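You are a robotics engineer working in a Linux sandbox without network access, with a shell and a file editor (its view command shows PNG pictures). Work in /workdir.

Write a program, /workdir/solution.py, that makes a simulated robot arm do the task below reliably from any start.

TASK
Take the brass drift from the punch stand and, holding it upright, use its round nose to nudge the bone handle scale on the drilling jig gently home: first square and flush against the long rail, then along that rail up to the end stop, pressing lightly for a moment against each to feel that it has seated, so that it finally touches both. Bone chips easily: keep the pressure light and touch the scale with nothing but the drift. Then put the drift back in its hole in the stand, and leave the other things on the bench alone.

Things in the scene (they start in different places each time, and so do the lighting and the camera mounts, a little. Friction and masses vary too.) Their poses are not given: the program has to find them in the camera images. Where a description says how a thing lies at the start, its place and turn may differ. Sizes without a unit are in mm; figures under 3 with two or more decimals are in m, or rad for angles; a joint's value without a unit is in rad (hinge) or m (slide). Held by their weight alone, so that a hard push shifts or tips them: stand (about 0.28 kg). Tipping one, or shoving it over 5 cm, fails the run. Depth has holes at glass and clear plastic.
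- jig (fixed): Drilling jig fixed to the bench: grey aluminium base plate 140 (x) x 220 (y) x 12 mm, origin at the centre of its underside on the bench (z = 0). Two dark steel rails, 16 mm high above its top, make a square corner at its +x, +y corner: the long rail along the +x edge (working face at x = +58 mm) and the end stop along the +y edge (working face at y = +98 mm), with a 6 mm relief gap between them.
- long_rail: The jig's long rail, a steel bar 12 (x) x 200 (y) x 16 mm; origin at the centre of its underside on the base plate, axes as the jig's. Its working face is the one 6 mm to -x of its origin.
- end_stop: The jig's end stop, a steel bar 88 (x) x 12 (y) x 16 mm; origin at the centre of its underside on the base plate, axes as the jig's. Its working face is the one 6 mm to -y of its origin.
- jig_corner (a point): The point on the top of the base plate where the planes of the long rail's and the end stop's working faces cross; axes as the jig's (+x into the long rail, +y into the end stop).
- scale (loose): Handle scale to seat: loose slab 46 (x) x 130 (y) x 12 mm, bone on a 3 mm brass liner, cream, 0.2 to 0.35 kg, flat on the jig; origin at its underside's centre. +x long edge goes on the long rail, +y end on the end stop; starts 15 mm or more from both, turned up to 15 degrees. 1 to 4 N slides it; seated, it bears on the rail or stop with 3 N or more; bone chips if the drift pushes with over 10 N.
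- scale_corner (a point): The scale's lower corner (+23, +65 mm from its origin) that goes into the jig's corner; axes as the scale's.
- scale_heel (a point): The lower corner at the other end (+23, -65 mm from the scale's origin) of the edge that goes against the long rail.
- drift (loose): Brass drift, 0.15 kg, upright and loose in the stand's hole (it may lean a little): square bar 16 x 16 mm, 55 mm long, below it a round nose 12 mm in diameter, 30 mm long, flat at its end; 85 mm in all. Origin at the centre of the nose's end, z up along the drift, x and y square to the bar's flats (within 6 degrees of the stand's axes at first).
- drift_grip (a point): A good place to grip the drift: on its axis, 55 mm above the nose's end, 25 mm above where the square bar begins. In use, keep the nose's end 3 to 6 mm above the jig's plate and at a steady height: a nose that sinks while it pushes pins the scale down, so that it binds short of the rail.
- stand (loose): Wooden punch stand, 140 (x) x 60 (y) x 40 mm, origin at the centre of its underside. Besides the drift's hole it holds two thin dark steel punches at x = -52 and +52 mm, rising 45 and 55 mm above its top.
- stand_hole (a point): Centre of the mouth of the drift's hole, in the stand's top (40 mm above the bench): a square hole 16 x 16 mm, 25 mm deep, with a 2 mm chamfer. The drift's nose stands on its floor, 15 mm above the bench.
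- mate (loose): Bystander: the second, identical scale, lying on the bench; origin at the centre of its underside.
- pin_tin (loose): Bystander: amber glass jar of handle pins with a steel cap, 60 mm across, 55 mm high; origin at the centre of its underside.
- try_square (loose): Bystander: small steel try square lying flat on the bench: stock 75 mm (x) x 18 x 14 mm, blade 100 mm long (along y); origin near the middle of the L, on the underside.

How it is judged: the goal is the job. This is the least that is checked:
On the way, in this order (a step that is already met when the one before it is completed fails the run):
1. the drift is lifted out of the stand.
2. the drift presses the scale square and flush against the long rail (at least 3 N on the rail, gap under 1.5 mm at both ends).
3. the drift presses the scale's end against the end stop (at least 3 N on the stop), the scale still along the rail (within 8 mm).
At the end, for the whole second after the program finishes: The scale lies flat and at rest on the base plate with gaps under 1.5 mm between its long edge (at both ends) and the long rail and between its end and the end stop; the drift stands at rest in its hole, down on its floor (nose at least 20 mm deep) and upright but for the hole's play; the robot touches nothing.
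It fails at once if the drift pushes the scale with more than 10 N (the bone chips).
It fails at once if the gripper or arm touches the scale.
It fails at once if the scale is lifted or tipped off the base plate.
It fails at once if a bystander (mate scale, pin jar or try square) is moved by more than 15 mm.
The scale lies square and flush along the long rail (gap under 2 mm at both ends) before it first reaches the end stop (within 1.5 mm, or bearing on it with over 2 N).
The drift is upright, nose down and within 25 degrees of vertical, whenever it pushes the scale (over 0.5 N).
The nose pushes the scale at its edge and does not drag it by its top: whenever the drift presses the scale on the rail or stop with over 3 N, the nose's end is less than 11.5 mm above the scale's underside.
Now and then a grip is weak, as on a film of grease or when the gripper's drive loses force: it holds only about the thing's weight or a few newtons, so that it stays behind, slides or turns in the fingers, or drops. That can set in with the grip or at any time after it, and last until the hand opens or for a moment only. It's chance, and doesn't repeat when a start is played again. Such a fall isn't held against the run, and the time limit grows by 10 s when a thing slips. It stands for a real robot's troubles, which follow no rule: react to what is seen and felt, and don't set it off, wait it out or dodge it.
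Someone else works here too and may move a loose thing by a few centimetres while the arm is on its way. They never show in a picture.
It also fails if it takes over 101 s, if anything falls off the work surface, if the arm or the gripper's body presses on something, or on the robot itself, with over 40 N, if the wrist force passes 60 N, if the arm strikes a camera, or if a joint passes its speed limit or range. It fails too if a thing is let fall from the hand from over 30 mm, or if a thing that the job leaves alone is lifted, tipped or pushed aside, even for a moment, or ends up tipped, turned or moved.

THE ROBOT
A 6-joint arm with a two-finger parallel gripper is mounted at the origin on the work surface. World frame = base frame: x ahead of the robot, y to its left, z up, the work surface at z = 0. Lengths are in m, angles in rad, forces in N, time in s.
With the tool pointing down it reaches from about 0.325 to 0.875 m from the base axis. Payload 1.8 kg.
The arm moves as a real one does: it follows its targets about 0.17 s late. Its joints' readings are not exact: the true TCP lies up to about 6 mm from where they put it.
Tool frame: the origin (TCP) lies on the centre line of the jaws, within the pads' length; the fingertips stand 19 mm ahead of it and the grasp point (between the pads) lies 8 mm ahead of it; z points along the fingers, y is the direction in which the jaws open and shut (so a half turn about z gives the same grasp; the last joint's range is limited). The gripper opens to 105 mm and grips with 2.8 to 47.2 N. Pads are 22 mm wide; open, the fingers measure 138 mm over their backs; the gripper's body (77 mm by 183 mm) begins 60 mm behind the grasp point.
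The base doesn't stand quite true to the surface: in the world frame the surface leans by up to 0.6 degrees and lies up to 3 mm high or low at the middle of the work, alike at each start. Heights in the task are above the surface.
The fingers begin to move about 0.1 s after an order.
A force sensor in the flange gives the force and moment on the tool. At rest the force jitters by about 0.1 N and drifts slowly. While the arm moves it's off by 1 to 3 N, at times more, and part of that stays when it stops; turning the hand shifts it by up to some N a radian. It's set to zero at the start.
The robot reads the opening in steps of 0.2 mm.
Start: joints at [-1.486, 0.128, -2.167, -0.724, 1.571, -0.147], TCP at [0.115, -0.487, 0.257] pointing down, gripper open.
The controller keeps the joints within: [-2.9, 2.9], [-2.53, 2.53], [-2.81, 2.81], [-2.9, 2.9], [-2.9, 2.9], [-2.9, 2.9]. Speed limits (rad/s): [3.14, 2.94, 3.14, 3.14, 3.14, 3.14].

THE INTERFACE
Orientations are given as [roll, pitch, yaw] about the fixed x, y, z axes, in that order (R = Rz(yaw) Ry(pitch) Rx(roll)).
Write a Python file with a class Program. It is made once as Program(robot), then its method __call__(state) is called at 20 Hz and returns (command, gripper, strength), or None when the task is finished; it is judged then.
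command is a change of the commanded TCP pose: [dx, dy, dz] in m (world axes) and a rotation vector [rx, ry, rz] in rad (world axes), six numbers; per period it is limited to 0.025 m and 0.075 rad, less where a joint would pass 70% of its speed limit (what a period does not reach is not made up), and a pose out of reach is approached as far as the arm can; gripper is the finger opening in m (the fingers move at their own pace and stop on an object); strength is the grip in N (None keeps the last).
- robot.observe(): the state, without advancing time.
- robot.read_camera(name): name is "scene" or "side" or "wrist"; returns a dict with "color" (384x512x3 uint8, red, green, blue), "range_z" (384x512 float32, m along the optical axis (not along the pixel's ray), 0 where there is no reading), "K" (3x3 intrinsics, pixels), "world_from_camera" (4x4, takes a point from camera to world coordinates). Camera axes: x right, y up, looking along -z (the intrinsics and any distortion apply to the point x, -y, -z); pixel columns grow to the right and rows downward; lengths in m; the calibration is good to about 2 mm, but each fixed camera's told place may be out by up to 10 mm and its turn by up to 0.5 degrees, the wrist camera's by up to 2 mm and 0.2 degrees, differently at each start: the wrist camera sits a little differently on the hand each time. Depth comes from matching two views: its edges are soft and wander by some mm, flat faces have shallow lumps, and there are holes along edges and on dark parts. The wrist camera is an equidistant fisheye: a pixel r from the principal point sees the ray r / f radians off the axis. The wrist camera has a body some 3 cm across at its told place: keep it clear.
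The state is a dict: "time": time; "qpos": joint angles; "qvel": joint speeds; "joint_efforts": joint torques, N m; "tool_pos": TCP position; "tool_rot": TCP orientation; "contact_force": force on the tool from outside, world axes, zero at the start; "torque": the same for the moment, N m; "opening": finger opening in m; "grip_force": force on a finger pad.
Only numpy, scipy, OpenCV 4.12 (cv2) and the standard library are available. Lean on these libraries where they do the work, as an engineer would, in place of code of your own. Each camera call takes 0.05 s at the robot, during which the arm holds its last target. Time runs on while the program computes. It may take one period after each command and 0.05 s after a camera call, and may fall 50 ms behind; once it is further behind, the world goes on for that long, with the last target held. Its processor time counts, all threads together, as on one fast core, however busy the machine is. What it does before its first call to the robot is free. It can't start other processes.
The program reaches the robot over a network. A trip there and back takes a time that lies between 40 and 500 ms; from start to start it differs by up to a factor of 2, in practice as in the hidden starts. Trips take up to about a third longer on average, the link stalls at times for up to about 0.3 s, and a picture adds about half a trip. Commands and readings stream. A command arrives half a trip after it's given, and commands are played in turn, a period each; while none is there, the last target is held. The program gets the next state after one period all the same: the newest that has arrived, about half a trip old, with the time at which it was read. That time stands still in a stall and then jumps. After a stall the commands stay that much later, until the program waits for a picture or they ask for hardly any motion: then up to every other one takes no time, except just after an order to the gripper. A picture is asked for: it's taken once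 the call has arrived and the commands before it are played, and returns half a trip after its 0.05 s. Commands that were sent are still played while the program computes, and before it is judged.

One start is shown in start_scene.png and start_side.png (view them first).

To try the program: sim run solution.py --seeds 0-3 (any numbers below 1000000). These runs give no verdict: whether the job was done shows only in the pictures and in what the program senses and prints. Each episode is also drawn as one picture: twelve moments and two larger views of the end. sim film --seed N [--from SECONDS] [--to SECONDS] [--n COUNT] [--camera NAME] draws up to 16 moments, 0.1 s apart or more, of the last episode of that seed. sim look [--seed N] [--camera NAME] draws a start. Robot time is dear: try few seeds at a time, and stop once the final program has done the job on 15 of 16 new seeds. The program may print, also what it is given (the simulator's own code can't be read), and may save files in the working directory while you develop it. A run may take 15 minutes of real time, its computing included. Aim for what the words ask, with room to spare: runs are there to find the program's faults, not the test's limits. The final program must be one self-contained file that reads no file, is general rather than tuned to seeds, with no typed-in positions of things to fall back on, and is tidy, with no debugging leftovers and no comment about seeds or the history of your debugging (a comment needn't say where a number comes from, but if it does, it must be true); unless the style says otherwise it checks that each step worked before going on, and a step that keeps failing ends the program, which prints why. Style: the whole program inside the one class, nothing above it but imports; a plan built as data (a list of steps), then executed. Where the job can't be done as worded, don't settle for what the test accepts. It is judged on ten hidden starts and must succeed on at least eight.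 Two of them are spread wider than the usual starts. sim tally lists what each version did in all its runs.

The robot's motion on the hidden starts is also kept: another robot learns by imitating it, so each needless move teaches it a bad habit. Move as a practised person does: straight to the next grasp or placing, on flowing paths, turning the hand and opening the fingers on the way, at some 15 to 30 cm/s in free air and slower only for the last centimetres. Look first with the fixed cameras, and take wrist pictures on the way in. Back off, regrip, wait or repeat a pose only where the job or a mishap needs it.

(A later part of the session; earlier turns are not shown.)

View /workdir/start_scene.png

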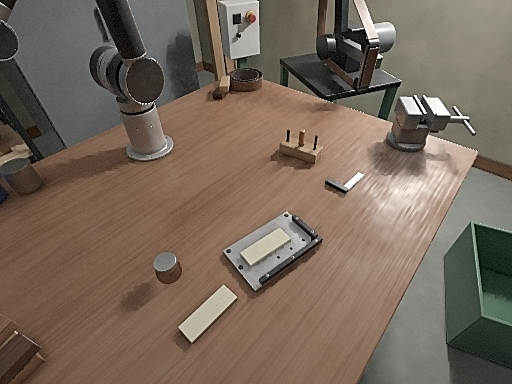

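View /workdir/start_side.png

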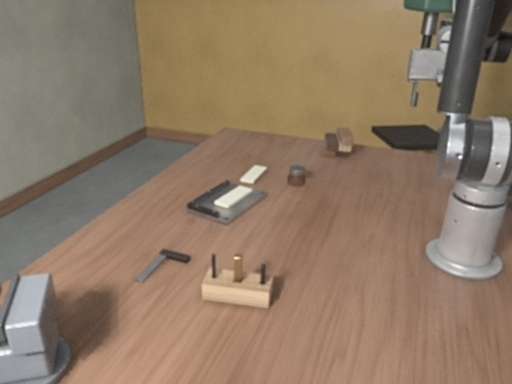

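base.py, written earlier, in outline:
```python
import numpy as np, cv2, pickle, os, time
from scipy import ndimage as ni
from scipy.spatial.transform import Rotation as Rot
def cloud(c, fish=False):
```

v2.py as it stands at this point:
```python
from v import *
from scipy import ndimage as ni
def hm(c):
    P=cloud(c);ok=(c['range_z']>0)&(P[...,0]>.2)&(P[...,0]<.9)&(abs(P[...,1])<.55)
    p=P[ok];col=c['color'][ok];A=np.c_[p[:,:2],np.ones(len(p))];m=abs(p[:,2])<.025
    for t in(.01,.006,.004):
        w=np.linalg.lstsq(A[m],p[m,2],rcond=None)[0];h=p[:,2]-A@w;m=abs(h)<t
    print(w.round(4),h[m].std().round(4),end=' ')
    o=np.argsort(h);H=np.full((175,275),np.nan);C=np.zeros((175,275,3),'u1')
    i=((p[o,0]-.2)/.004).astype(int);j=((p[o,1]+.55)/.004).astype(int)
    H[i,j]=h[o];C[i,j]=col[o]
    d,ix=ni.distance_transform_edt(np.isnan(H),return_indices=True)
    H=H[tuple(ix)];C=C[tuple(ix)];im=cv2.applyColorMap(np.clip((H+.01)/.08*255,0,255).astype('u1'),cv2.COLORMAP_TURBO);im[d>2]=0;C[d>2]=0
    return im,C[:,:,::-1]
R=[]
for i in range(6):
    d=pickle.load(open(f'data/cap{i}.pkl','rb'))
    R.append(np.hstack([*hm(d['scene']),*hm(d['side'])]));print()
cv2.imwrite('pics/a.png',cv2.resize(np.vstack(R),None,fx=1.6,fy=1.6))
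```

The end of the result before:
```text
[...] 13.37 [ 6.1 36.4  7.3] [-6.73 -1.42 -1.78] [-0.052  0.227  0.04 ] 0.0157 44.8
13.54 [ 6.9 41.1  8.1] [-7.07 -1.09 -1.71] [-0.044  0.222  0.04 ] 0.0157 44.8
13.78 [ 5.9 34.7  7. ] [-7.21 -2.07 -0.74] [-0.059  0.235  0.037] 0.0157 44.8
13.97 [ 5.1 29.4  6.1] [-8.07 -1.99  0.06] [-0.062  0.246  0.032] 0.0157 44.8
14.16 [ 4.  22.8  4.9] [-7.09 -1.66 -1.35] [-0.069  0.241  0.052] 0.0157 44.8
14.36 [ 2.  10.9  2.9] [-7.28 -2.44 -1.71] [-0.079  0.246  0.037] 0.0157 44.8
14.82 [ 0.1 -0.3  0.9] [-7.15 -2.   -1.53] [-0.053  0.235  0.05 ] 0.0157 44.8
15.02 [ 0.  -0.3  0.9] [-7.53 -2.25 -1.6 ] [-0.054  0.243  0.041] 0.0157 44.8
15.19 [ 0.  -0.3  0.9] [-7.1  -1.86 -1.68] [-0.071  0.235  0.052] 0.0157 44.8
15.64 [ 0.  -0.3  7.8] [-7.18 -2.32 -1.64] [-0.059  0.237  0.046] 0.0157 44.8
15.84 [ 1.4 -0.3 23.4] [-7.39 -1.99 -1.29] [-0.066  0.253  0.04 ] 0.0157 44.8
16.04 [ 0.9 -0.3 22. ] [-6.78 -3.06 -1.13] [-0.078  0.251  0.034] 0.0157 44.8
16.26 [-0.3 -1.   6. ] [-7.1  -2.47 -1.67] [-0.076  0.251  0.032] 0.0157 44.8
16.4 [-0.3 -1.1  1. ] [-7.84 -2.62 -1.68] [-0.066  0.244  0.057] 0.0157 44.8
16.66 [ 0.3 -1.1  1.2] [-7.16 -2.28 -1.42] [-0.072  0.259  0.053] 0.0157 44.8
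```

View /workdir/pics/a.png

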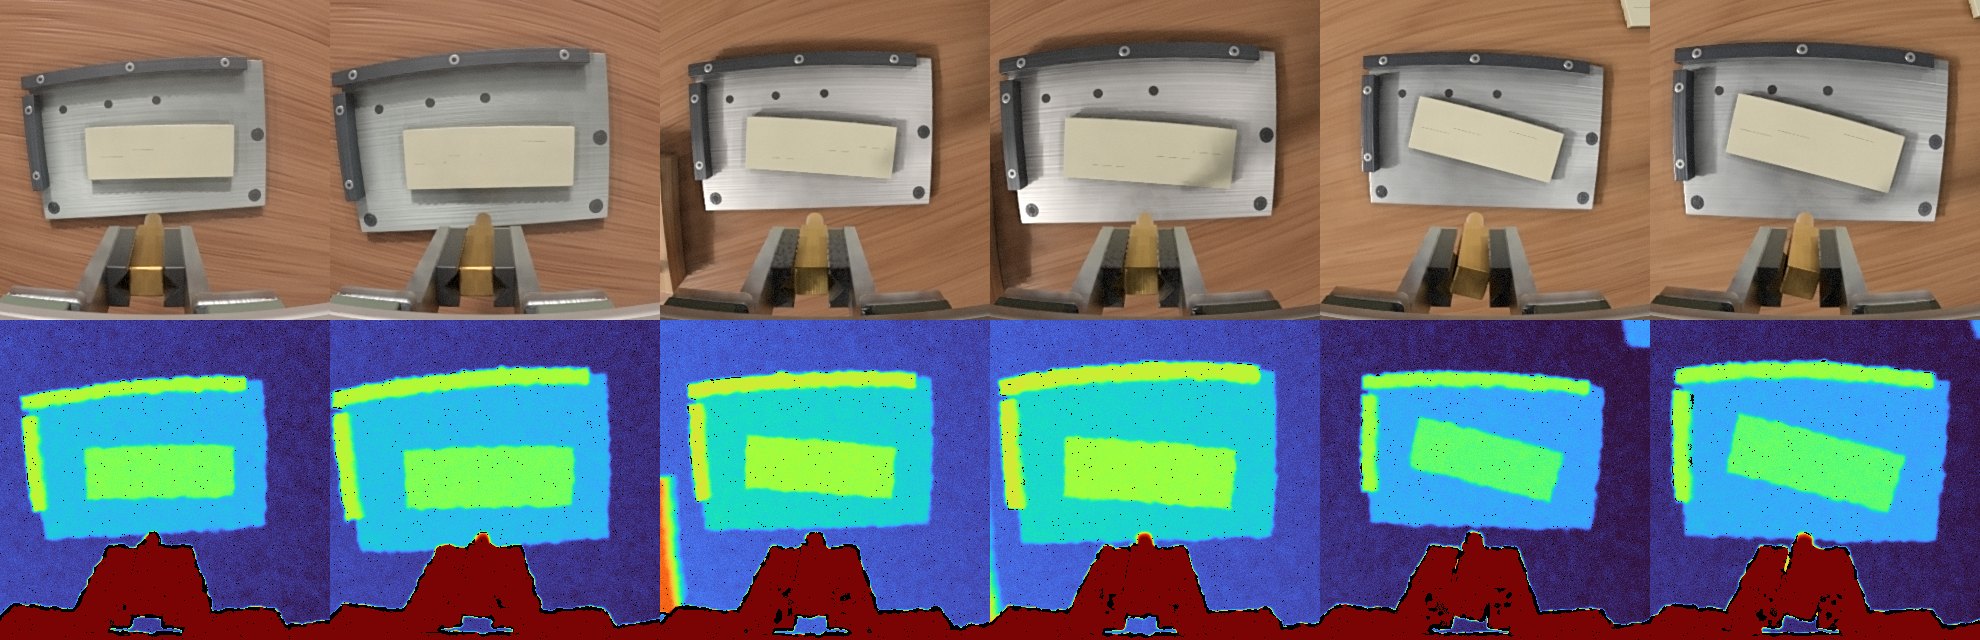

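```bash
cd /workdir; python3 - <<'E'
import pickle,cv2,numpy as np
from base import *
np.set_printoptions(precision=2,suppress=True,linewidth=200)
ims=[]
for e in range(3):
    log,pics=pickle.load(open(f'data/e{e}.pkl','rb'));row=[]
    for p in pics[1:]:
        if p[0] not in('s130','open','lift','j105'):continue
        c=p[1];st=p[2];R=Rot.from_euler('xyz',st['tool_rot'])
        P=(cloud(c,1)-st['tool_pos'])@R.as_matrix()*1e3
        m=(abs(P[...,1])<4)&(abs(P[...,0])<25)&(c['range_z']>0)&(P[...,2]>-30)&(P[...,2]<100)
        im=np.full((520,200,3),255,'u1')
        for k in range(-20,21,10): cv2.line(im,(100+4*k,0),(100+4*k,520),(200,200,200))
        for k in range(-30,100,10): cv2.line(im,(0,120+4*k),(200,120+4*k),(200,200,200) if k else (0,0,255))
        for q in P[m]: cv2.circle(im,(int(100+4*q[0]),int(120+4*q[2])),1,(0,0,0),-1)
        row.append(im)
        if p[0] in('lift','j105'): row.append(cv2.resize(c['color'][180:310,205:275,::-1],None,fx=4,fy=4,interpolation=cv2.INTER_CUBIC))
    ims.append(np.hstack(row))
    F=np.array([np.r_[s['contact_force'],s['torque']] for s,p in log[-12:]]);print(F.std(0)*[1,1,1,100,100,100])
cv2.imwrite('pics/a.png',np.vstack(ims))
E
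```

View /workdir/pics/a.png

```text
[0.22 0.26 0.39 0.94 0.75 0.8 ]
[0.25 0.31 0.18 0.73 0.79 0.83]
[0.18 0.27 0.17 1.02 0.64 0.51]
```

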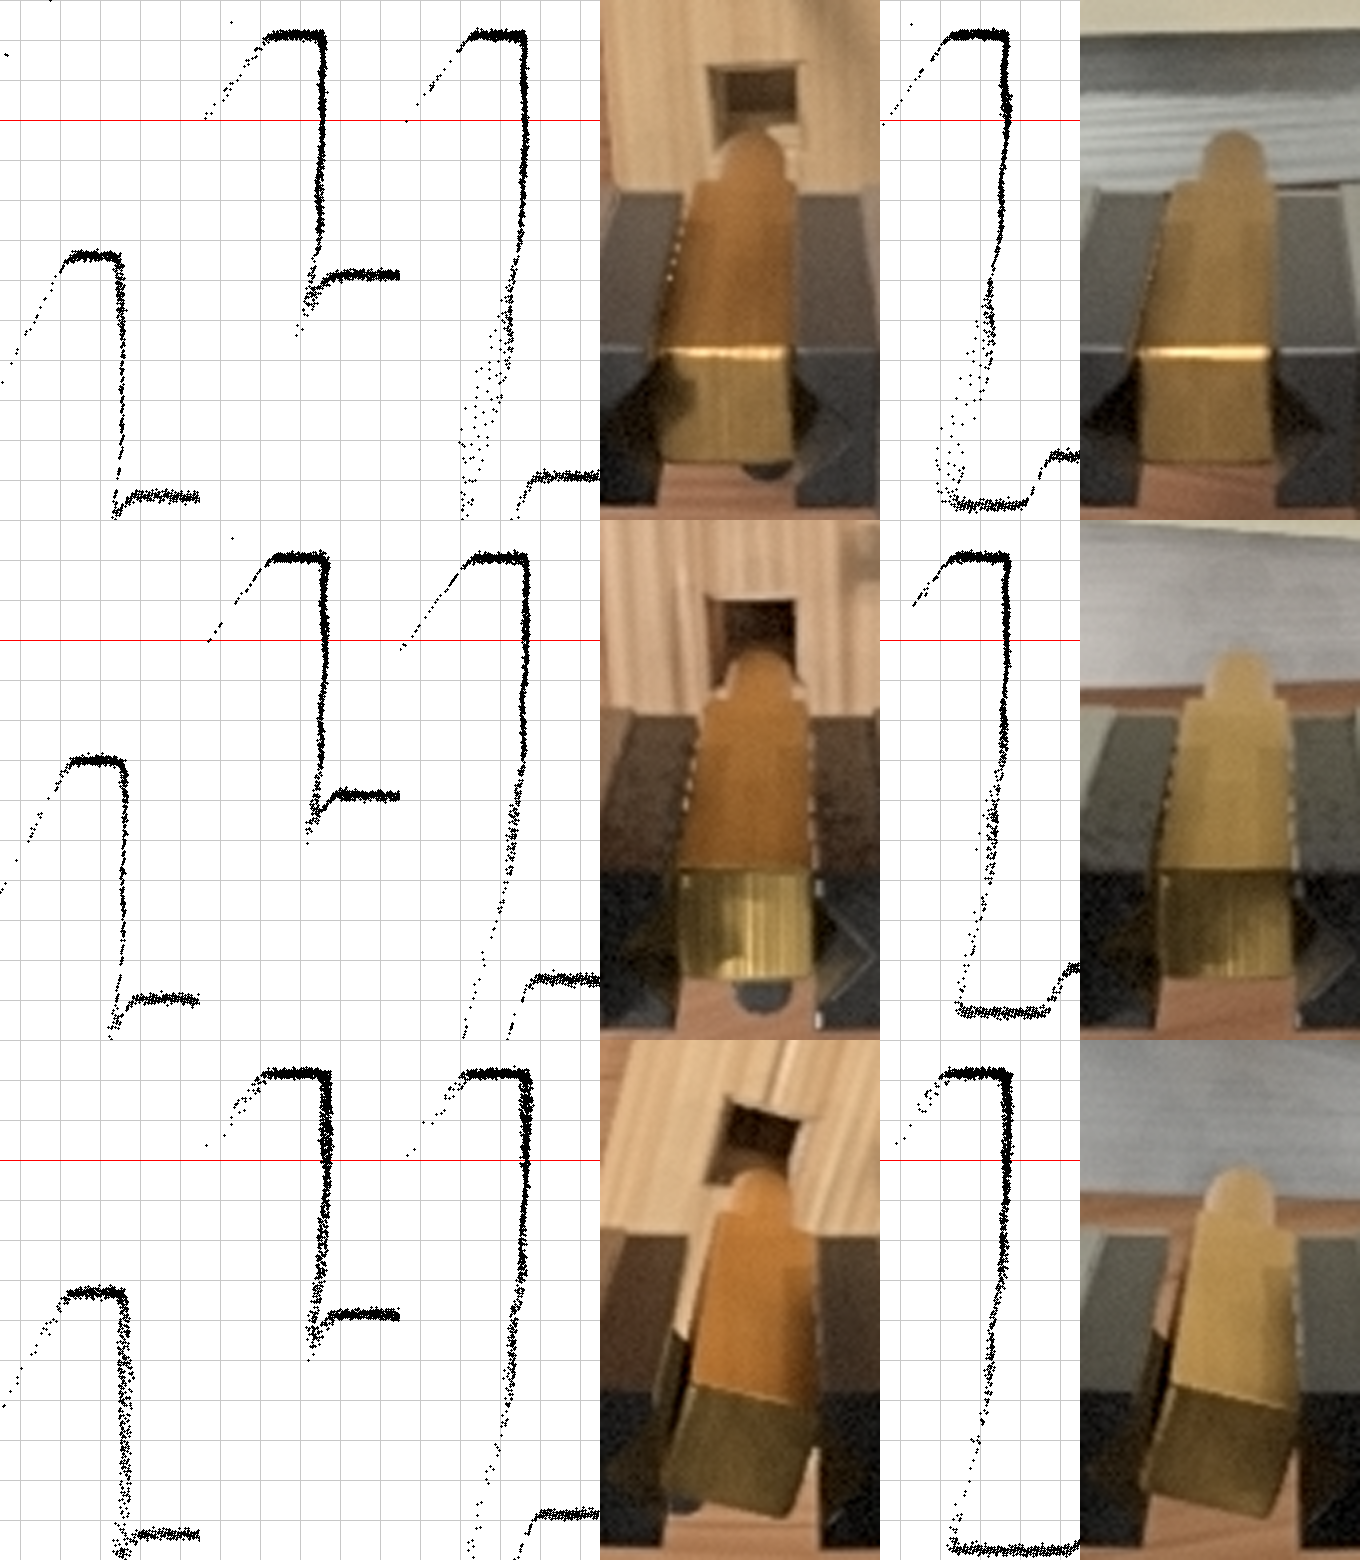

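```bash
cd /workdir; cat > percep.txt <<'E'
    # ------------------------------------------------------------------ seeing

    def look(self, camera):
        """Take a picture and work out every pixel's place and its height above the bench."""
        shot = self.robot.read_camera(camera)
        self.state = self.robot.observe()
        K, pose, depth = shot["K"], shot["world_from_camera"], shot["range_z"]
        fisheye = camera == "wrist"
        if camera not in self.rays:
            row, col = np.indices(depth.shape)
            x, y = (col - K[0, 2]) / K[0, 0], (row - K[1, 2]) / K[1, 1]
            angle = np.hypot(x, y) + 1e-9
            spread = np.tan(angle) / angle if fisheye else 1.0
            self.rays[camera] = np.dstack([x * spread, -y * spread, -np.ones_like(x)]).astype(np.float32)
        points = cv2.transform(self.rays[camera] * depth[..., None], pose[:3])
        points[depth <= 0] = np.nan

        some = points[::4, ::4].reshape(-1, 3).astype(float)
        some = some[(np.abs(some[:, 2]) < 0.025) & (np.hypot(some[:, 0], some[:, 1]) < 1.0)]
        design = np.c_[some[:, :2], np.ones(len(some))]
        bench = np.array([0.0, 0.0, np.percentile(some[:, 2], 30) if len(some) else 0.0])
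        for band in (0.007, 0.005, 0.003, 0.003):
            near = np.abs(some[:, 2] - design @ bench) < band
            bench = np.linalg.lstsq(design[near], some[near, 2], rcond=None)[0]
        height = cv2.transform(points, np.array([[-bench[0], -bench[1], 1.0, -bench[2]]]))
        return SimpleNamespace(color=shot["color"].astype(np.float32), points=points, height=height,
                               bench=bench, K=K, pose=pose, fisheye=fisheye)

    @staticmethod
    def sample(view, image, xy, height, mode=cv2.INTER_LINEAR):
        """Read `image` where it shows the points `xy` (rows x columns x 2), `height` above the bench."""
        world = np.dstack([xy, xy @ view.bench[:2] + view.bench[2] + height])
        local = (world - view.pose[:3, 3]) @ view.pose[:3, :3]
        radius = np.hypot(local[..., 0], local[..., 1]) + 1e-9
        ahead = np.maximum(-local[..., 2], 1e-6)
        gain = np.arctan2(radius, ahead) / radius if view.fisheye else 1 / ahead
        col = view.K[0, 2] + view.K[0, 0] * gain * local[..., 0]
        row = view.K[1, 2] - view.K[1, 1] * gain * local[..., 1]
        return cv2.remap(image, col.astype(np.float32), row.astype(np.float32), mode,
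                         borderValue=(np.nan,) * 3)

    def search(self, view, shape, centre, reach, yaws, cell, slack):
        """Best (x, y, yaw) of a shape's top faces in the depth picture, and the share of them seen there."""
        size = max(np.hypot(abs(x) + hx, abs(y) + hy) for x, y, hx, hy, _, _ in shape) + 0.012
        n, m = int(size / cell), np.ceil(np.ones(2) * reach / cell).astype(int)
        grid = np.dstack(np.mgrid[-n - m[0]:n + m[0] + 1, -n - m[1]:n + m[1] + 1]) * cell + centre
        patch = np.dstack(np.mgrid[-n:n + 1, -n:n + 1]) * cell
        evidence = {}
        for top in {box[5] for box in shape}:
            above = self.sample(view, view.height, grid, top, cv2.INTER_NEAREST) - top
            evidence[top] = (np.abs(above) < slack).astype(np.float32), (above < -slack).astype(np.float32)
        best = (-np.inf, None)
        for yaw in yaws:
            local = patch @ self.turn(yaw)
            score = area = 0.0
            for top, (there, absent) in evidence.items():
                outside = np.min([np.maximum(np.abs(local[..., 0] - x) - hx, np.abs(local[..., 1] - y) - hy)
                                  for x, y, hx, hy, _, z in shape if z == top], axis=0)
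                face = np.clip(0.5 - outside / cell, 0, 1).astype(np.float32)
                rim = (outside < 0.012) * (1 - face)
                score = (score + cv2.matchTemplate(there, face - rim, cv2.TM_CCORR)
                         - cv2.matchTemplate(absent, face, cv2.TM_CCORR))
                area += face.sum()
            peak = np.unravel_index(np.argmax(score), score.shape)
            if score[peak] / area > best[0]:
                best = (score[peak] / area, np.r_[centre + (peak - m) * cell, yaw])
        return best[1], best[0]

    def refine(self, view, shape, pose, piece=0.016, windows=(0.005, 0.003, 0.0015)):
        """Fit (x, y, yaw) to the colour edges of a shape's outline, as far as the camera sees it."""
        eye = np.r_[(view.pose[:2, 3] - pose[:2]) @ self.turn(pose[2]), view.pose[2, 3]]
        pieces = []
        for x, y, hx, hy, bottom, top in shape:
            for normal, out, half in (((1, 0), hx, hy), ((-1, 0), hx, hy), ((0, 1), hy, hx), ((0, -1), hy, hx)):
                normal, along = np.array(normal), np.array([-normal[1], normal[0]])
                middle = (x, y) + normal * out
                if (eye[:2] - middle) @ normal * (top - bottom) / (eye[2] - top) > 0.001:
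                    continue  # the side face shows here, and its two edges could be confused
                count = max(2, round(2 * half / piece))
                pieces += [(*(middle + along * (half - 0.001) * ((2 * k + 1) / count - 1)), *normal,
                            0.8 * half / count, top) for k in range(count)]
        middle, normal, half, top = np.split(np.array(pieces), [2, 4, 5], axis=1)
        along = normal[:, ::-1] * (-1, 1)
        step, across = 0.0003, np.arange(-20, 21) * 0.0003
        local = (middle[:, None, None] + along[:, None, None] * (half * np.linspace(-1, 1, 7))[..., None, None]
                 + normal[:, None, None] * across[:, None]).reshape(len(middle), -1, 2)
        lever = np.sum(normal * middle[:, ::-1] * (-1, 1), axis=1)
        pose = pose.copy()
        for window in windows:
            turn = self.turn(pose[2])
            xy = pose[:2] + local @ turn.T
            above = (self.sample(view, view.height, xy, top, cv2.INTER_NEAREST) - top).reshape(len(xy), 7, -1)
            clear = ((above > 0.007).mean(axis=(1, 2)) < 0.05) & ((np.abs(above) < 0.003).mean(axis=(1, 2)) > 0.08)
            profile = self.sample(view, view.color, xy, top).reshape(len(xy), 7, -1, 3).mean(axis=1)
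            slope = np.nan_to_num(np.linalg.norm(gaussian_filter1d(profile, 1.3, axis=1, order=1), axis=2))
            slope *= np.exp(-0.5 * (across / window) ** 2)
            peak = np.clip(slope.argmax(axis=1), 1, len(across) - 2)
            a, b, c = (slope[np.arange(len(peak)), peak + k] for k in (-1, 0, 1))
            offset = across[peak] + step * np.clip(0.5 * (c - a) / (2 * b - a - c + 1e-9), -1, 1)
            design = np.c_[normal @ turn.T, lever / 0.05]
            change, trust = np.zeros(3), clear * np.minimum(b / 4, 1)
            for spread in (window, window / 2, window / 4, 0.0005):
                weight = trust / (1 + ((offset - design @ change) / spread) ** 2)
                change = np.linalg.solve(design.T * weight @ design + 0.002 * np.eye(3), design.T * weight @ offset)
            pose += change / (1, 1, 0.05)
        return pose

    def locate(self, view, name, guess, reach, swing, least):
        """Find a thing near a guess of its pose in a wrist picture; None if too little of it shows."""
        shape = self.SHAPES[name]
        yaws = guess[2] + np.arange(-swing, swing + 0.01, 0.1)
        pose, _ = self.search(view, shape, guess[:2], reach, yaws, 0.005, 0.003)
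        pose, seen = self.search(view, shape, pose[:2], 0.008, pose[2] + np.linspace(-0.075, 0.075, 7), 0.002, 0.003)
        self.seen = seen
        return self.refine(view, shape, pose) if seen >= least else None

    @staticmethod
    def turn(yaw):
        return np.array([[np.cos(yaw), -np.sin(yaw)], [np.sin(yaw), np.cos(yaw)]])
E
cat > head.txt <<'E'
from types import SimpleNamespace

import cv2
import numpy as np
from scipy.ndimage import gaussian_filter1d
from scipy.spatial.transform import Rotation


class Program:
    SHAPES = {
        "jig": [(0, 0, 0.070, 0.110, 0, 0.012), (0.064, 0.010, 0.006, 0.100, 0.012, 0.028),
                (0.008, 0.104, 0.044, 0.006, 0.012, 0.028)],
        "scale": [(0, 0, 0.023, 0.065, 0.012, 0.024)],
        "stand": [(0, 0, 0.070, 0.030, 0, 0.040)],
        "drift": [(0, 0, 0.008, 0.008, 0.100, 0.100)],
    }
E
cat head.txt percep.txt > pp.py; cat > t1.py <<'E'
from pp import *
import pickle,time
np.set_printoptions(precision=4,suppress=True,linewidth=200)
class R:
    def read_camera(s,n): return s.c
    def observe(s): return None
p=Program();p.robot=R();p.rays={}
for i in range(12):
    p.robot.c=pickle.load(open(f'data/cap{i}.pkl','rb'))['scene'];t=time.time();v=p.look('scene')
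    J=p.search(v,p.SHAPES['jig'],np.array([.55,0]),(.3,.5),np.arange(-3.1,3.14,.15),.008,.006);t1=time.time()
    S=p.search(v,p.SHAPES['stand'],np.array([.53,0]),(.35,.62),np.arange(-1.5,1.57,.15),.008,.007)
    print(i,J,S,round(t1-t,2),round(time.time()-t1,2))
rows=[]
def ortho(v,pose,z,hx,hy,shape):
    g=np.dstack(np.mgrid[hx:-hx:-.0004,hy:-hy:-.0004]);im=np.nan_to_num(p.sample(v,v.color,pose[:2]+g@p.turn(pose[2]).T,z)).astype('u1')[:,:,::-1].copy()
    for x,y,a,b,_,t in shape:
        if t==z: cv2.rectangle(im,(round((hy-y-b)/.0004),round((hx-x-a)/.0004)),(round((hy-y+b)/.0004),round((hx-x+a)/.0004)),(0,0,255))
    return im
for e in range(3):
    log,pics=pickle.load(open(f'data/e{e}.pkl','rb'))
    p.robot.c=pics[0][1];v=p.look('scene')
    J=p.search(v,p.SHAPES['jig'],np.array([.55,0]),(.3,.5),np.arange(-3.1,3.14,.15),.008,.006)[0]
    S=p.search(v,p.SHAPES['stand'],np.array([.53,0]),(.35,.62),np.arange(-1.5,1.57,.15),.008,.007)[0]
    print(J,S)
    for q in pics[1:]:
        p.robot.c=q[1];t=time.time();v=p.look('wrist')
        if q[0][0]=='j':
            j=p.locate(v,'jig',J,.03,.3,0);s1=p.seen;s=p.locate(v,'scale',j,.05,.5,0);print(q[0],j,s1,s,p.seen,time.time()-t)
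            if q[0]=='j140':rows.append(np.hstack([ortho(v,j,.028,.085,.125,p.SHAPES['jig']),ortho(v,j,.012,.085,.125,p.SHAPES['jig']),ortho(v,s,.024,.085,.08,p.SHAPES['scale']),st]))
        else:
            s=p.locate(v,'stand',S,.08,.5,0);t=time.time()-t
            m=(np.linalg.norm(v.points[...,:2]-s[:2],axis=2)<.015)&(abs(v.height-.1)<.003)
            d=None
            if m.any(): d=p.refine(v,p.SHAPES['drift'],np.r_[v.points[m].mean(0)[:2],s[2]],.005,(.002,.0015,.001))-s
            print(q[0],s,p.seen,t,d,m.any() and np.median(v.height[m]))
            if q[0]=='s130':st=np.hstack([ortho(v,s,.04,.085,.04,p.SHAPES['stand']),ortho(v,s+d,.1,.085,.02,p.SHAPES['drift'])])
cv2.imwrite('pics/a.png',np.vstack(rows))
E
OMP_NUM_THREADS=1 python3 t1.py
```

View /workdir/pics/a.png

```text
0 (array([0.47 , 0.032, 0.2  ]), np.float32(0.43934742)) (array([ 0.546, -0.288, -0.   ]), np.float32(0.4659091)) 0.03 0.01
1 (array([ 0.574,  0.072, -0.25 ]), np.float32(0.46197444)) (array([ 0.554,  0.256, -0.45 ]), np.float32(0.63649744)) 0.02 0.01
2 (array([ 0.638,  0.008, -0.1  ]), np.float32(0.4994154)) (array([ 0.45 ,  0.232, -0.15 ]), np.float32(0.6035564)) 0.02 0.01
3 (array([0.614, 0.024, 0.05 ]), np.float32(0.5262411)) (array([ 0.394,  0.312, -0.   ]), np.float32(0.6666667)) 0.02 0.01
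4 (array([ 0.566,  0.008, -0.25 ]), np.float32(0.48474586)) (array([ 0.546,  0.328, -0.3  ]), np.float32(0.71897703)) 0.02 0.01
5 (array([ 0.59,  0.04, -0.25]), np.float32(0.47577602)) (array([ 0.522, -0.336, -0.   ]), np.float32(0.5492423)) 0.02 0.01
6 (array([ 0.462,  0.112, -0.1  ]), np.float32(0.45399857)) (array([ 0.538, -0.352, -0.15 ]), np.float32(0.5561728)) 0.02 0.01
7 (array([ 0.566, -0.016,  0.2  ]), np.float32(0.48751596)) (array([ 0.418,  0.168, -0.15 ]), np.float32(0.674281)) 0.03 0.01
8 (array([ 0.526, -0.048,  0.2  ]), np.float32(0.5285553)) (array([ 0.498,  0.224, -0.3  ]), np.float32(0.6224564)) 0.02 0.01
9 (array([ 0.526,  0.08 , -0.1  ]), np.float32(0.49994498)) (array([0.426, 0.312, 0.3  ]), np.float32(0.6581849)) 0.03 0.01
10 (array([ 0.542, -0.048, -0.25 ]), np.float32(0.47278062)) (array([ 0.41 , -0.336, -0.15 ]), np.float32(0.47484055)) 0.02 0.01
11 (array([ 0.59, -0.08, -0.25]), np.float32(0.46705765)) (array([ 0.594, -0.304, -0.   ]), np.float32(0.60795456)) 0.02 0.01
[0.47  0.032 0.2  ] [ 0.546 -0.288 -0.   ]
s_moving [ 0.5401 -0.2778  0.0335] 0.6632769 0.02515578269958496 [-0.0003 -0.0002  0.0385] 0.099591106
s160 [ 0.5404 -0.2778  0.0332] 0.6634104 0.01945018768310547 [-0.0007 -0.0001  0.0534] 0.09975834
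s130 [ 0.54   -0.2779  0.0337] 0.66853184 0.019771337509155273 [-0.0001 -0.0002  0.0418] 0.09959516
open [ 0.54   -0.278   0.0346] 0.6295681 0.020259857177734375 [ 0.0004 -0.0011  0.0457] 0.09960751
shut [ 0.54   -0.2781  0.0346] 0.39104334 0.02032303810119629 [0.0011 0.0012 0.0085] 0.09960962
lift [ 0.5398 -0.278   0.0364] 0.43006533 0.020455360412597656 [0.0064 0.0004 0.    ] 0.10070141
j_moving [0.4625 0.0463 0.2751] 0.6036051 [0.4557 0.0334 0.2286] 0.89151883 0.05881619453430176
j140 [0.4623 0.0462 0.2738] 0.61062425 [0.4557 0.0333 0.2286] 0.8979613 0.05714988708496094
j105 [0.462  0.046  0.2728] 0.6131522 [0.4557 0.0332 0.229 ] 0.8876035 0.05772733688354492
[ 0.574  0.072 -0.25 ] [ 0.554  0.256 -0.45 ]
s_moving [ 0.5482  0.2687 -0.3922] 0.6122479 0.02015542984008789 [ 0.0008 -0.0012 -0.0908] 0.0986721
s160 [ 0.5486  0.2686 -0.3922] 0.6102718 0.01954960823059082 [ 0.0007 -0.0008 -0.1169] 0.098673105
s130 [ 0.5486  0.2684 -0.3908] 0.62531054 0.019995450973510742 [ 0.0023 -0.0014 -0.0255] 0.098701134
open [ 0.5484  0.268  -0.3859] 0.6219174 0.020035266876220703 [ 0.0017 -0.0012 -0.1199] 0.09858884
shut [ 0.547   0.2689 -0.3928] 0.37716138 0.019816160202026367 [ 0.0035 -0.0031 -0.0581] 0.09873888
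lift [ 0.5484  0.2684 -0.3886] 0.40768918 0.019759416580200195 [ 0.0073 -0.0047  0.    ] 0.10023253
j_moving [ 0.5765  0.0762 -0.2827] 0.5824807 [ 0.5634  0.075  -0.39  ] 0.8267363 0.056385040283203125
j140 [ 0.5763  0.0757 -0.2874] 0.58372 [ 0.5634  0.075  -0.3897] 0.8353486 0.05671882629394531
j105 [ 0.5757  0.077  -0.2827] 0.58485866 [ 0.5637  0.0756 -0.3904] 0.8461383 0.05662107467651367
[ 0.566  0.008 -0.25 ] [ 0.546  0.328 -0.3  ]
s_moving [ 0.5448  0.3287 -0.2772] 0.67620546 0.020197391510009766 [-0.0003 -0.0006  0.0007] 0.09971978
s160 [ 0.5447  0.3285 -0.2769] 0.6625606 0.01997995376586914 [ 0.0003 -0.      0.0053] 0.099863105
s130 [ 0.5449  0.3284 -0.2767] 0.672596 0.020070552825927734 [-0.     -0.0001 -0.0794] 0.099920854
open [ 0.545   0.3282 -0.2741] 0.58834267 0.02045750617980957 [-0.0002  0.0005 -0.0575] 0.099893264
shut [ 0.545   0.3282 -0.2749] 0.3986868 0.019950389862060547 [ 0.0001 -0.0002 -0.06  ] 0.09983771
lift [ 0.545   0.3284 -0.2766] 0.4445368 0.020009994506835938 [ 0.0049 -0.0018  0.    ] 0.10069824
j_moving [ 0.5645  0.0078 -0.2429] 0.6169143 [ 0.5588  0.0074 -0.4648] 0.8720951 0.05562925338745117
j140 [ 0.5644  0.0081 -0.2429] 0.6188904 [ 0.5588  0.0077 -0.4648] 0.8791333 0.05501055717468262
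j105 [ 0.5644  0.0082 -0.2428] 0.6235941 [ 0.5588  0.0076 -0.4651] 0.8905823 0.05699872970581055
```

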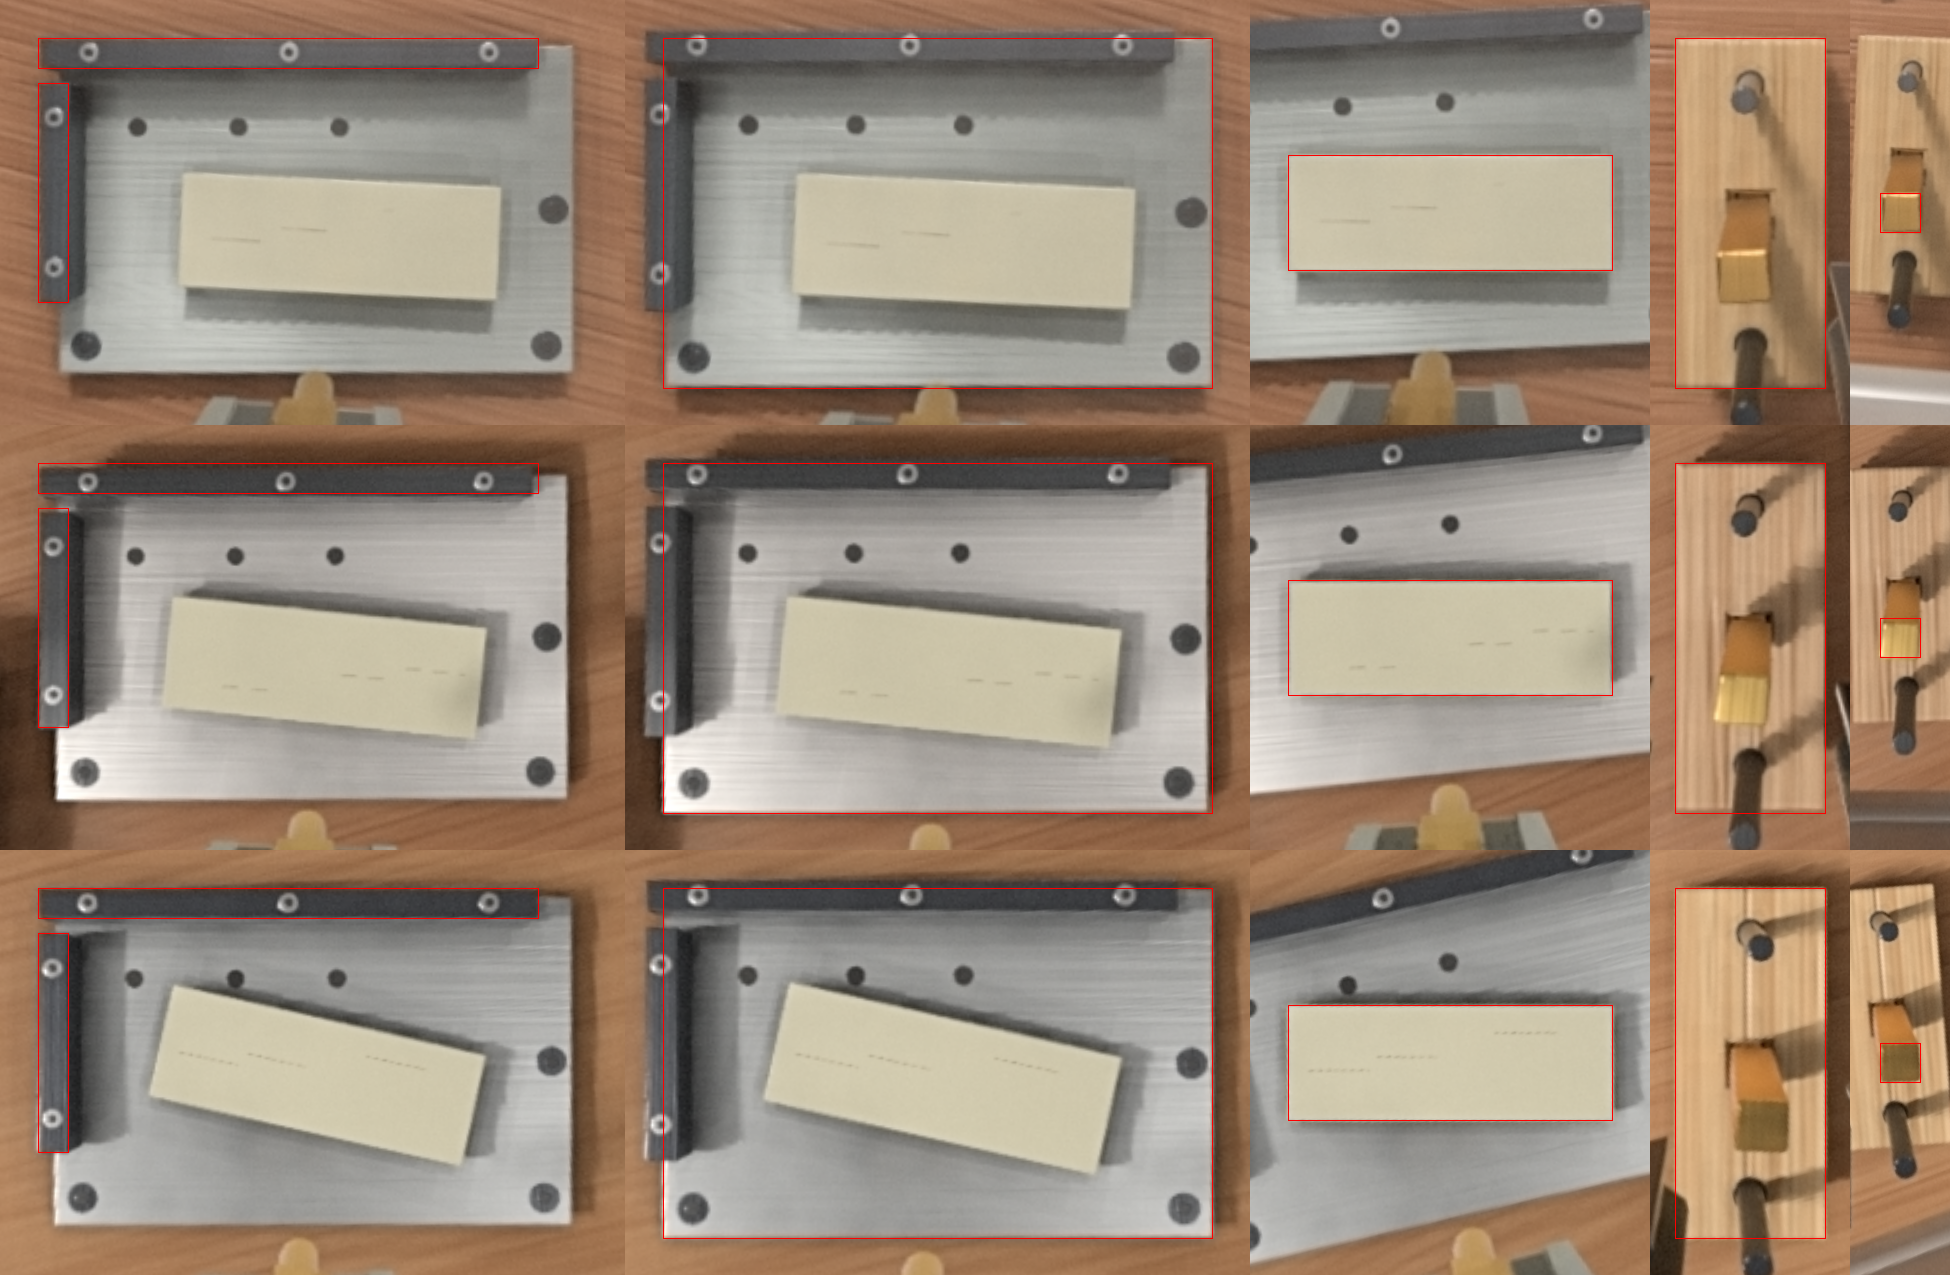

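```bash
cd /workdir; python3 - <<'E'
s=open('percep.txt').read()
s=s.replace("lever = np.sum(normal * middle[:, ::-1] * (-1, 1), axis=1)","lever = np.sum(normal * middle[:, ::-1] * (-1, 1), axis=1)\n        extent = np.sum(normal * middle, axis=1)")
s=s.replace("        pose = pose.copy()\n","        pose, size = pose.copy(), 1.0\n").replace("pose[:2] + local @ turn.T","pose[:2] + size * local @ turn.T")
s=s.replace("lever / 0.05]","lever / 0.05, extent / 0.05]").replace("np.zeros(3), clear","np.zeros(4), clear").replace("0.002 * np.eye(3)","np.diag([0.002, 0.002, 0.002, 0.05])")
s=s.replace("pose += change / (1, 1, 0.05)\n        return pose","pose += change[:3] / (1, 1, 0.05)\n            size += change[3] / 0.05\n        self.size = size\n        return pose")
open('percep2.txt','w').write(s)
E
cat head.txt percep2.txt > pp.py
cat > t2.py <<'E'
from pp import *
import pickle,time
np.set_printoptions(precision=4,suppress=True,linewidth=200)
class R:
    def read_camera(s,n): return s.c
    def observe(s): return None
p=Program();p.robot=R();p.rays={}
for e in range(3):
    log,pics=pickle.load(open(f'data/e{e}.pkl','rb'))
    p.robot.c=pics[0][1];v=p.look('scene')
    J=p.search(v,p.SHAPES['jig'],np.array([.55,0]),(.3,.5),np.arange(-3.1,3.14,.15),.008,.006)[0]
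    S=p.search(v,p.SHAPES['stand'],np.array([.53,0]),(.35,.62),np.arange(-1.5,1.57,.15),.008,.007)[0]
    for q in pics[1:]:
        p.robot.c=q[1];t=time.time();v=p.look('wrist')
        if q[0][0]=='j':
            j=p.locate(v,'jig',J,.03,.3,0);s1=p.size;s=p.locate(v,'scale',j,.05,.5,0);print(q[0],j,round(s1,4),s,round(p.size,4),np.median(v.height[abs(v.height-.012)<.003]),np.median(v.height[abs(v.height-.024)<.002]))
        elif q[0] in('s_moving','s160','s130','open'):
            s=p.locate(v,'stand',S,.08,.5,0);sz=p.size
            L=(v.points[...,:2]-s[:2])@p.turn(s[2])
            m=(np.linalg.norm(L,axis=2)<.015)&(abs(v.height-.1)<.003)
            d=p.refine(v,p.SHAPES['drift'],np.r_[v.points[m].mean(0)[:2],s[2]],.004,(.002,.0015,.001,.001))-s
            f=(abs(L[...,1])<.006)&(abs(L[...,0])<.015)&(v.height>.06)&(v.height<.094)
            w=np.linalg.lstsq(np.c_[L[f][:,1],v.height[f]-.07,np.ones(f.sum())],L[f][:,0],rcond=None)[0]
            print(q[0],s,round(sz,4),d,np.median(v.height[m]),np.median(v.height[abs(v.height-.04)<.003]),'face',-w[0].round(3),w[1:])
E
python3 t2.py
```

```text
s_moving [ 0.5402 -0.2778  0.0333] 0.9983 [-0.0004 -0.0002  0.0509] 0.099591106 0.039758943 face -0.215 [-0.1421  0.0074]
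s160 [ 0.5404 -0.2778  0.0333] 1.0001 [-0.0007 -0.0001  0.0629] 0.09975834 0.03981849 face -0.04 [-0.1735  0.0069]
s130 [ 0.5401 -0.2779  0.0335] 0.9994 [-0.0002 -0.0002  0.0495] 0.09959516 0.039813515 face 0.11 [-0.1086  0.0071]
open [ 0.5401 -0.278   0.0345] 0.9994 [ 0.0003 -0.0009  0.067 ] 0.09960751 0.03979403 face 0.026 [-0.0182  0.0071]
j_moving [0.4624 0.0461 0.2734] 0.9923 [0.4557 0.0334 0.2286] 0.9991 0.011827333 0.023933455
j140 [0.4624 0.0461 0.2738] 0.9928 [0.4557 0.0333 0.2287] 0.999 0.0118431365 0.023937467
j105 [0.4624 0.046  0.2737] 0.9916 [0.4557 0.0332 0.2289] 0.9985 0.011835008 0.023940045
s_moving [ 0.549   0.2684 -0.3927] 0.9873 [ 0.0003 -0.0002 -0.1499] 0.0986721 0.039384782 face -0.532 [-0.1714  0.0063]
s160 [ 0.5493  0.2683 -0.3931] 0.9865 [-0.0002 -0.0005 -0.1243] 0.098673105 0.039366297 face -0.029 [-0.1655  0.0074]
s130 [ 0.5492  0.2682 -0.3917] 0.988 [ 0.0003 -0.0008 -0.1029] 0.098701134 0.039409444 face -0.064 [-0.0974  0.0078]
open [ 0.5494  0.2678 -0.3904] 0.9858 [ 0.0005 -0.0006 -0.1418] 0.09858884 0.0394006 face -0.069 [-0.0895  0.0081]
j_moving [ 0.576   0.0767 -0.2852] 0.9862 [ 0.5634  0.075  -0.3901] 0.9878 0.011947222 0.02371044
j140 [ 0.576   0.0767 -0.285 ] 0.986 [ 0.5634  0.075  -0.3894] 0.987 0.011946514 0.023712704
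j105 [ 0.576   0.0765 -0.2852] 0.9856 [ 0.5634  0.0748 -0.3902] 0.9858 0.011938801 0.023712728
s_moving [ 0.5447  0.3288 -0.2771] 1.0037 [-0.0005 -0.0007 -0.0486] 0.09971978 0.03987886 face 0.003 [-0.1187  0.0083]
s160 [ 0.5447  0.3285 -0.2767] 1.004 [-0.0001 -0.0004 -0.0273] 0.099863105 0.03990065 face -0.132 [-0.1496  0.0077]
s130 [ 0.5447  0.3285 -0.2773] 1.0041 [ 0.0001 -0.0003 -0.0594] 0.099920854 0.03987709 face -0.08 [-0.1095  0.0077]
open [ 0.5446  0.3284 -0.276 ] 1.0061 [ 0.0004  0.0002 -0.0538] 0.099893264 0.039898396 face -0.011 [-0.0594  0.0086]
j_moving [ 0.5644  0.0077 -0.2426] 0.9965 [ 0.5588  0.0074 -0.4648] 1.0028 0.011827961 0.023930244
j140 [ 0.5644  0.0079 -0.2429] 0.9963 [ 0.5588  0.0077 -0.4647] 1.0031 0.011845345 0.023928983
j105 [ 0.5644  0.0079 -0.2428] 0.9957 [ 0.5588  0.0076 -0.4651] 1.0022 0.011851254 0.023940496
```

```bash
cd /workdir; cat > hand.txt <<'E'

    def inspect_drift(self, view):
        """Measure the held drift: its nose's end and its axis in the tool frame. None if it isn't there."""
        tool = view.pose @ self.camera_from_tool
        points = view.points[140:330, 190:320].reshape(-1, 3)
        points = (points[np.isfinite(points[:, 0])] - tool[:3, 3]) @ tool[:3, :3]
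        near = points[(np.abs(points[:, 0]) < 0.035) & (np.abs(points[:, 2] + 0.005) < 0.035)]
        profile = near[np.abs(near[:, 1]) < 0.004][:, [0, 2]]
        if len(profile) < 150:
            return None

        def misfit(guess):
            """Distance of the points from the bar's top or front face."""
            front, down = ((profile - guess[:2] / 1000) @ self.turn(-guess[2] / 50)).T
            beyond = np.hypot(np.maximum(-0.006 - front, 0), np.maximum(down - 0.045, 0))
            return 1000 * np.where(beyond > 0, 0.003, np.maximum(front - 0.008, -down))

        top = np.percentile(profile[:, 1], 10)
        start = np.median(profile[profile[:, 1] < top + 0.001, 0]), top
        fits = [least_squares(misfit, np.r_[1000 * np.array(start), 50 * pitch], loss="cauchy", f_scale=0.6,
                              max_nfev=25) for pitch in (-0.4, 0, 0.4)]
        x, z, pitch = min(fits, key=lambda fit: fit.cost).x / (1000, 1000, 50)
        self.dbg = [x * 1000, z * 1000, pitch]

        def edge(spots):
            """Index of the strongest colour edge along rows of tool-frame points."""
            world = spots @ tool[:3, :3].T + tool[:3, 3]
            height = world[..., 2] - world[..., :2] @ view.bench[:2] - view.bench[2]
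            colors = self.sample(view, view.color, world[..., :2], height).mean(axis=0)
            return np.linalg.norm(gaussian_filter1d(colors, 1.5, axis=0, order=1), axis=1)

        def spot(pitch, front, y, down):
            return np.stack(np.broadcast_arrays(x + down * np.sin(pitch) + front * np.cos(pitch), y,
                                                z + down * np.cos(pitch) - front * np.sin(pitch)), axis=-1)

        ys = np.arange(-15, 16) * 0.0002
        downs = np.linspace(0.004, 0.030, 12)[:, None]
        y = ys[np.argmax(edge(spot(pitch, 0.008, ys - 0.008, downs)) + edge(spot(pitch, 0.008, ys + 0.008, downs)))]
        pitches = pitch + np.linspace(-0.08, 0.08, 61)
        rim = np.linspace(-0.7, 0.7, 9)[:, None]
        sharp = edge(spot(pitches, 0.006 * np.cos(rim), y + 0.006 * np.sin(rim), 0.085))
        self.dbg += [y * 1000, pitches[sharp.argmax()], sharp.max()]
        pitch = pitches[sharp.argmax()]
        return spot(pitch, 0, y, 0.085), pitch
E
sed -i 's/^from scipy.spatial/from scipy.optimize import least_squares\n&/' head.txt
cat head.txt percep2.txt hand.txt > pp.py
cat > t3.py <<'E'
from pp import *
import pickle,time
np.set_printoptions(precision=3,suppress=True,linewidth=200)
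class R:
    def read_camera(s,n): return s.c
    def observe(s): return None
p=Program();p.robot=R();p.rays={}
for e in range(3):
    log,pics=pickle.load(open(f'data/e{e}.pkl','rb'))
    st=pics[2][2];T=np.eye(4);T[:3,:3]=Rotation.from_euler('xyz',st['tool_rot']).as_matrix();T[:3,3]=st['tool_pos'];p.camera_from_tool=np.linalg.inv(pics[2][1]['world_from_camera'])@T
    for q in pics[5:]:
        p.robot.c=q[1];v=p.look('wrist');t=time.time();r=p.inspect_drift(v);print(q[0],np.array(p.dbg),r[0]*1e3,round(time.time()-t,3))
E
python3 t3.py
```

```text
shut [ -1.504 -21.237  -0.019  -2.     -0.091  10.418] [-9.216 -2.    63.413] 0.012
lift [ -1.844 -21.189  -0.004  -2.      0.031   5.982] [ 0.783 -2.    63.771] 0.01
j_moving [ -1.794 -21.266  -0.014  -0.8    -0.014  11.305] [-2.955 -0.8   63.726] 0.01
j140 [ -1.727 -21.24   -0.012  -0.8    -0.01   11.086] [-2.557 -0.8   63.756] 0.01
j105 [ -1.53  -21.292  -0.02   -0.8    -0.018   9.485] [-3.022 -0.8   63.695] 0.012
shut [ -1.467 -20.671  -0.02    1.2    -0.092   9.94 ] [-9.293  1.2   63.968] 0.011
lift [ -1.17  -20.632  -0.021   1.     -0.029   8.745] [-3.649  1.    64.332] 0.011
j_moving [ -1.129 -20.61   -0.022   1.4     0.028  16.676] [ 1.281  1.4   64.356] 0.012
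j140 [ -1.318 -20.705  -0.013   1.4     0.027  15.672] [ 0.978  1.4   64.264] 0.01
j105 [ -1.267 -20.668  -0.014   1.4    -0.025   2.838] [-3.397  1.4   64.306] 0.012
shut [ -1.146 -21.767  -0.011   2.6    -0.075  10.988] [-7.482  2.6   62.997] 0.014
lift [ -1.007 -21.66   -0.026   1.8    -0.016   7.139] [-2.349  1.8   63.329] 0.016
j_moving [ -1.01  -21.653  -0.02    1.8     0.049  10.133] [ 3.163  1.8   63.244] 0.017
j140 [ -0.969 -21.745  -0.026   1.8     0.04    9.24 ] [ 2.465  1.8   63.185] 0.018
j105 [ -0.91  -21.649  -0.026   1.8    -0.026   2.582] [-3.077  1.8   63.323] 0.012
```

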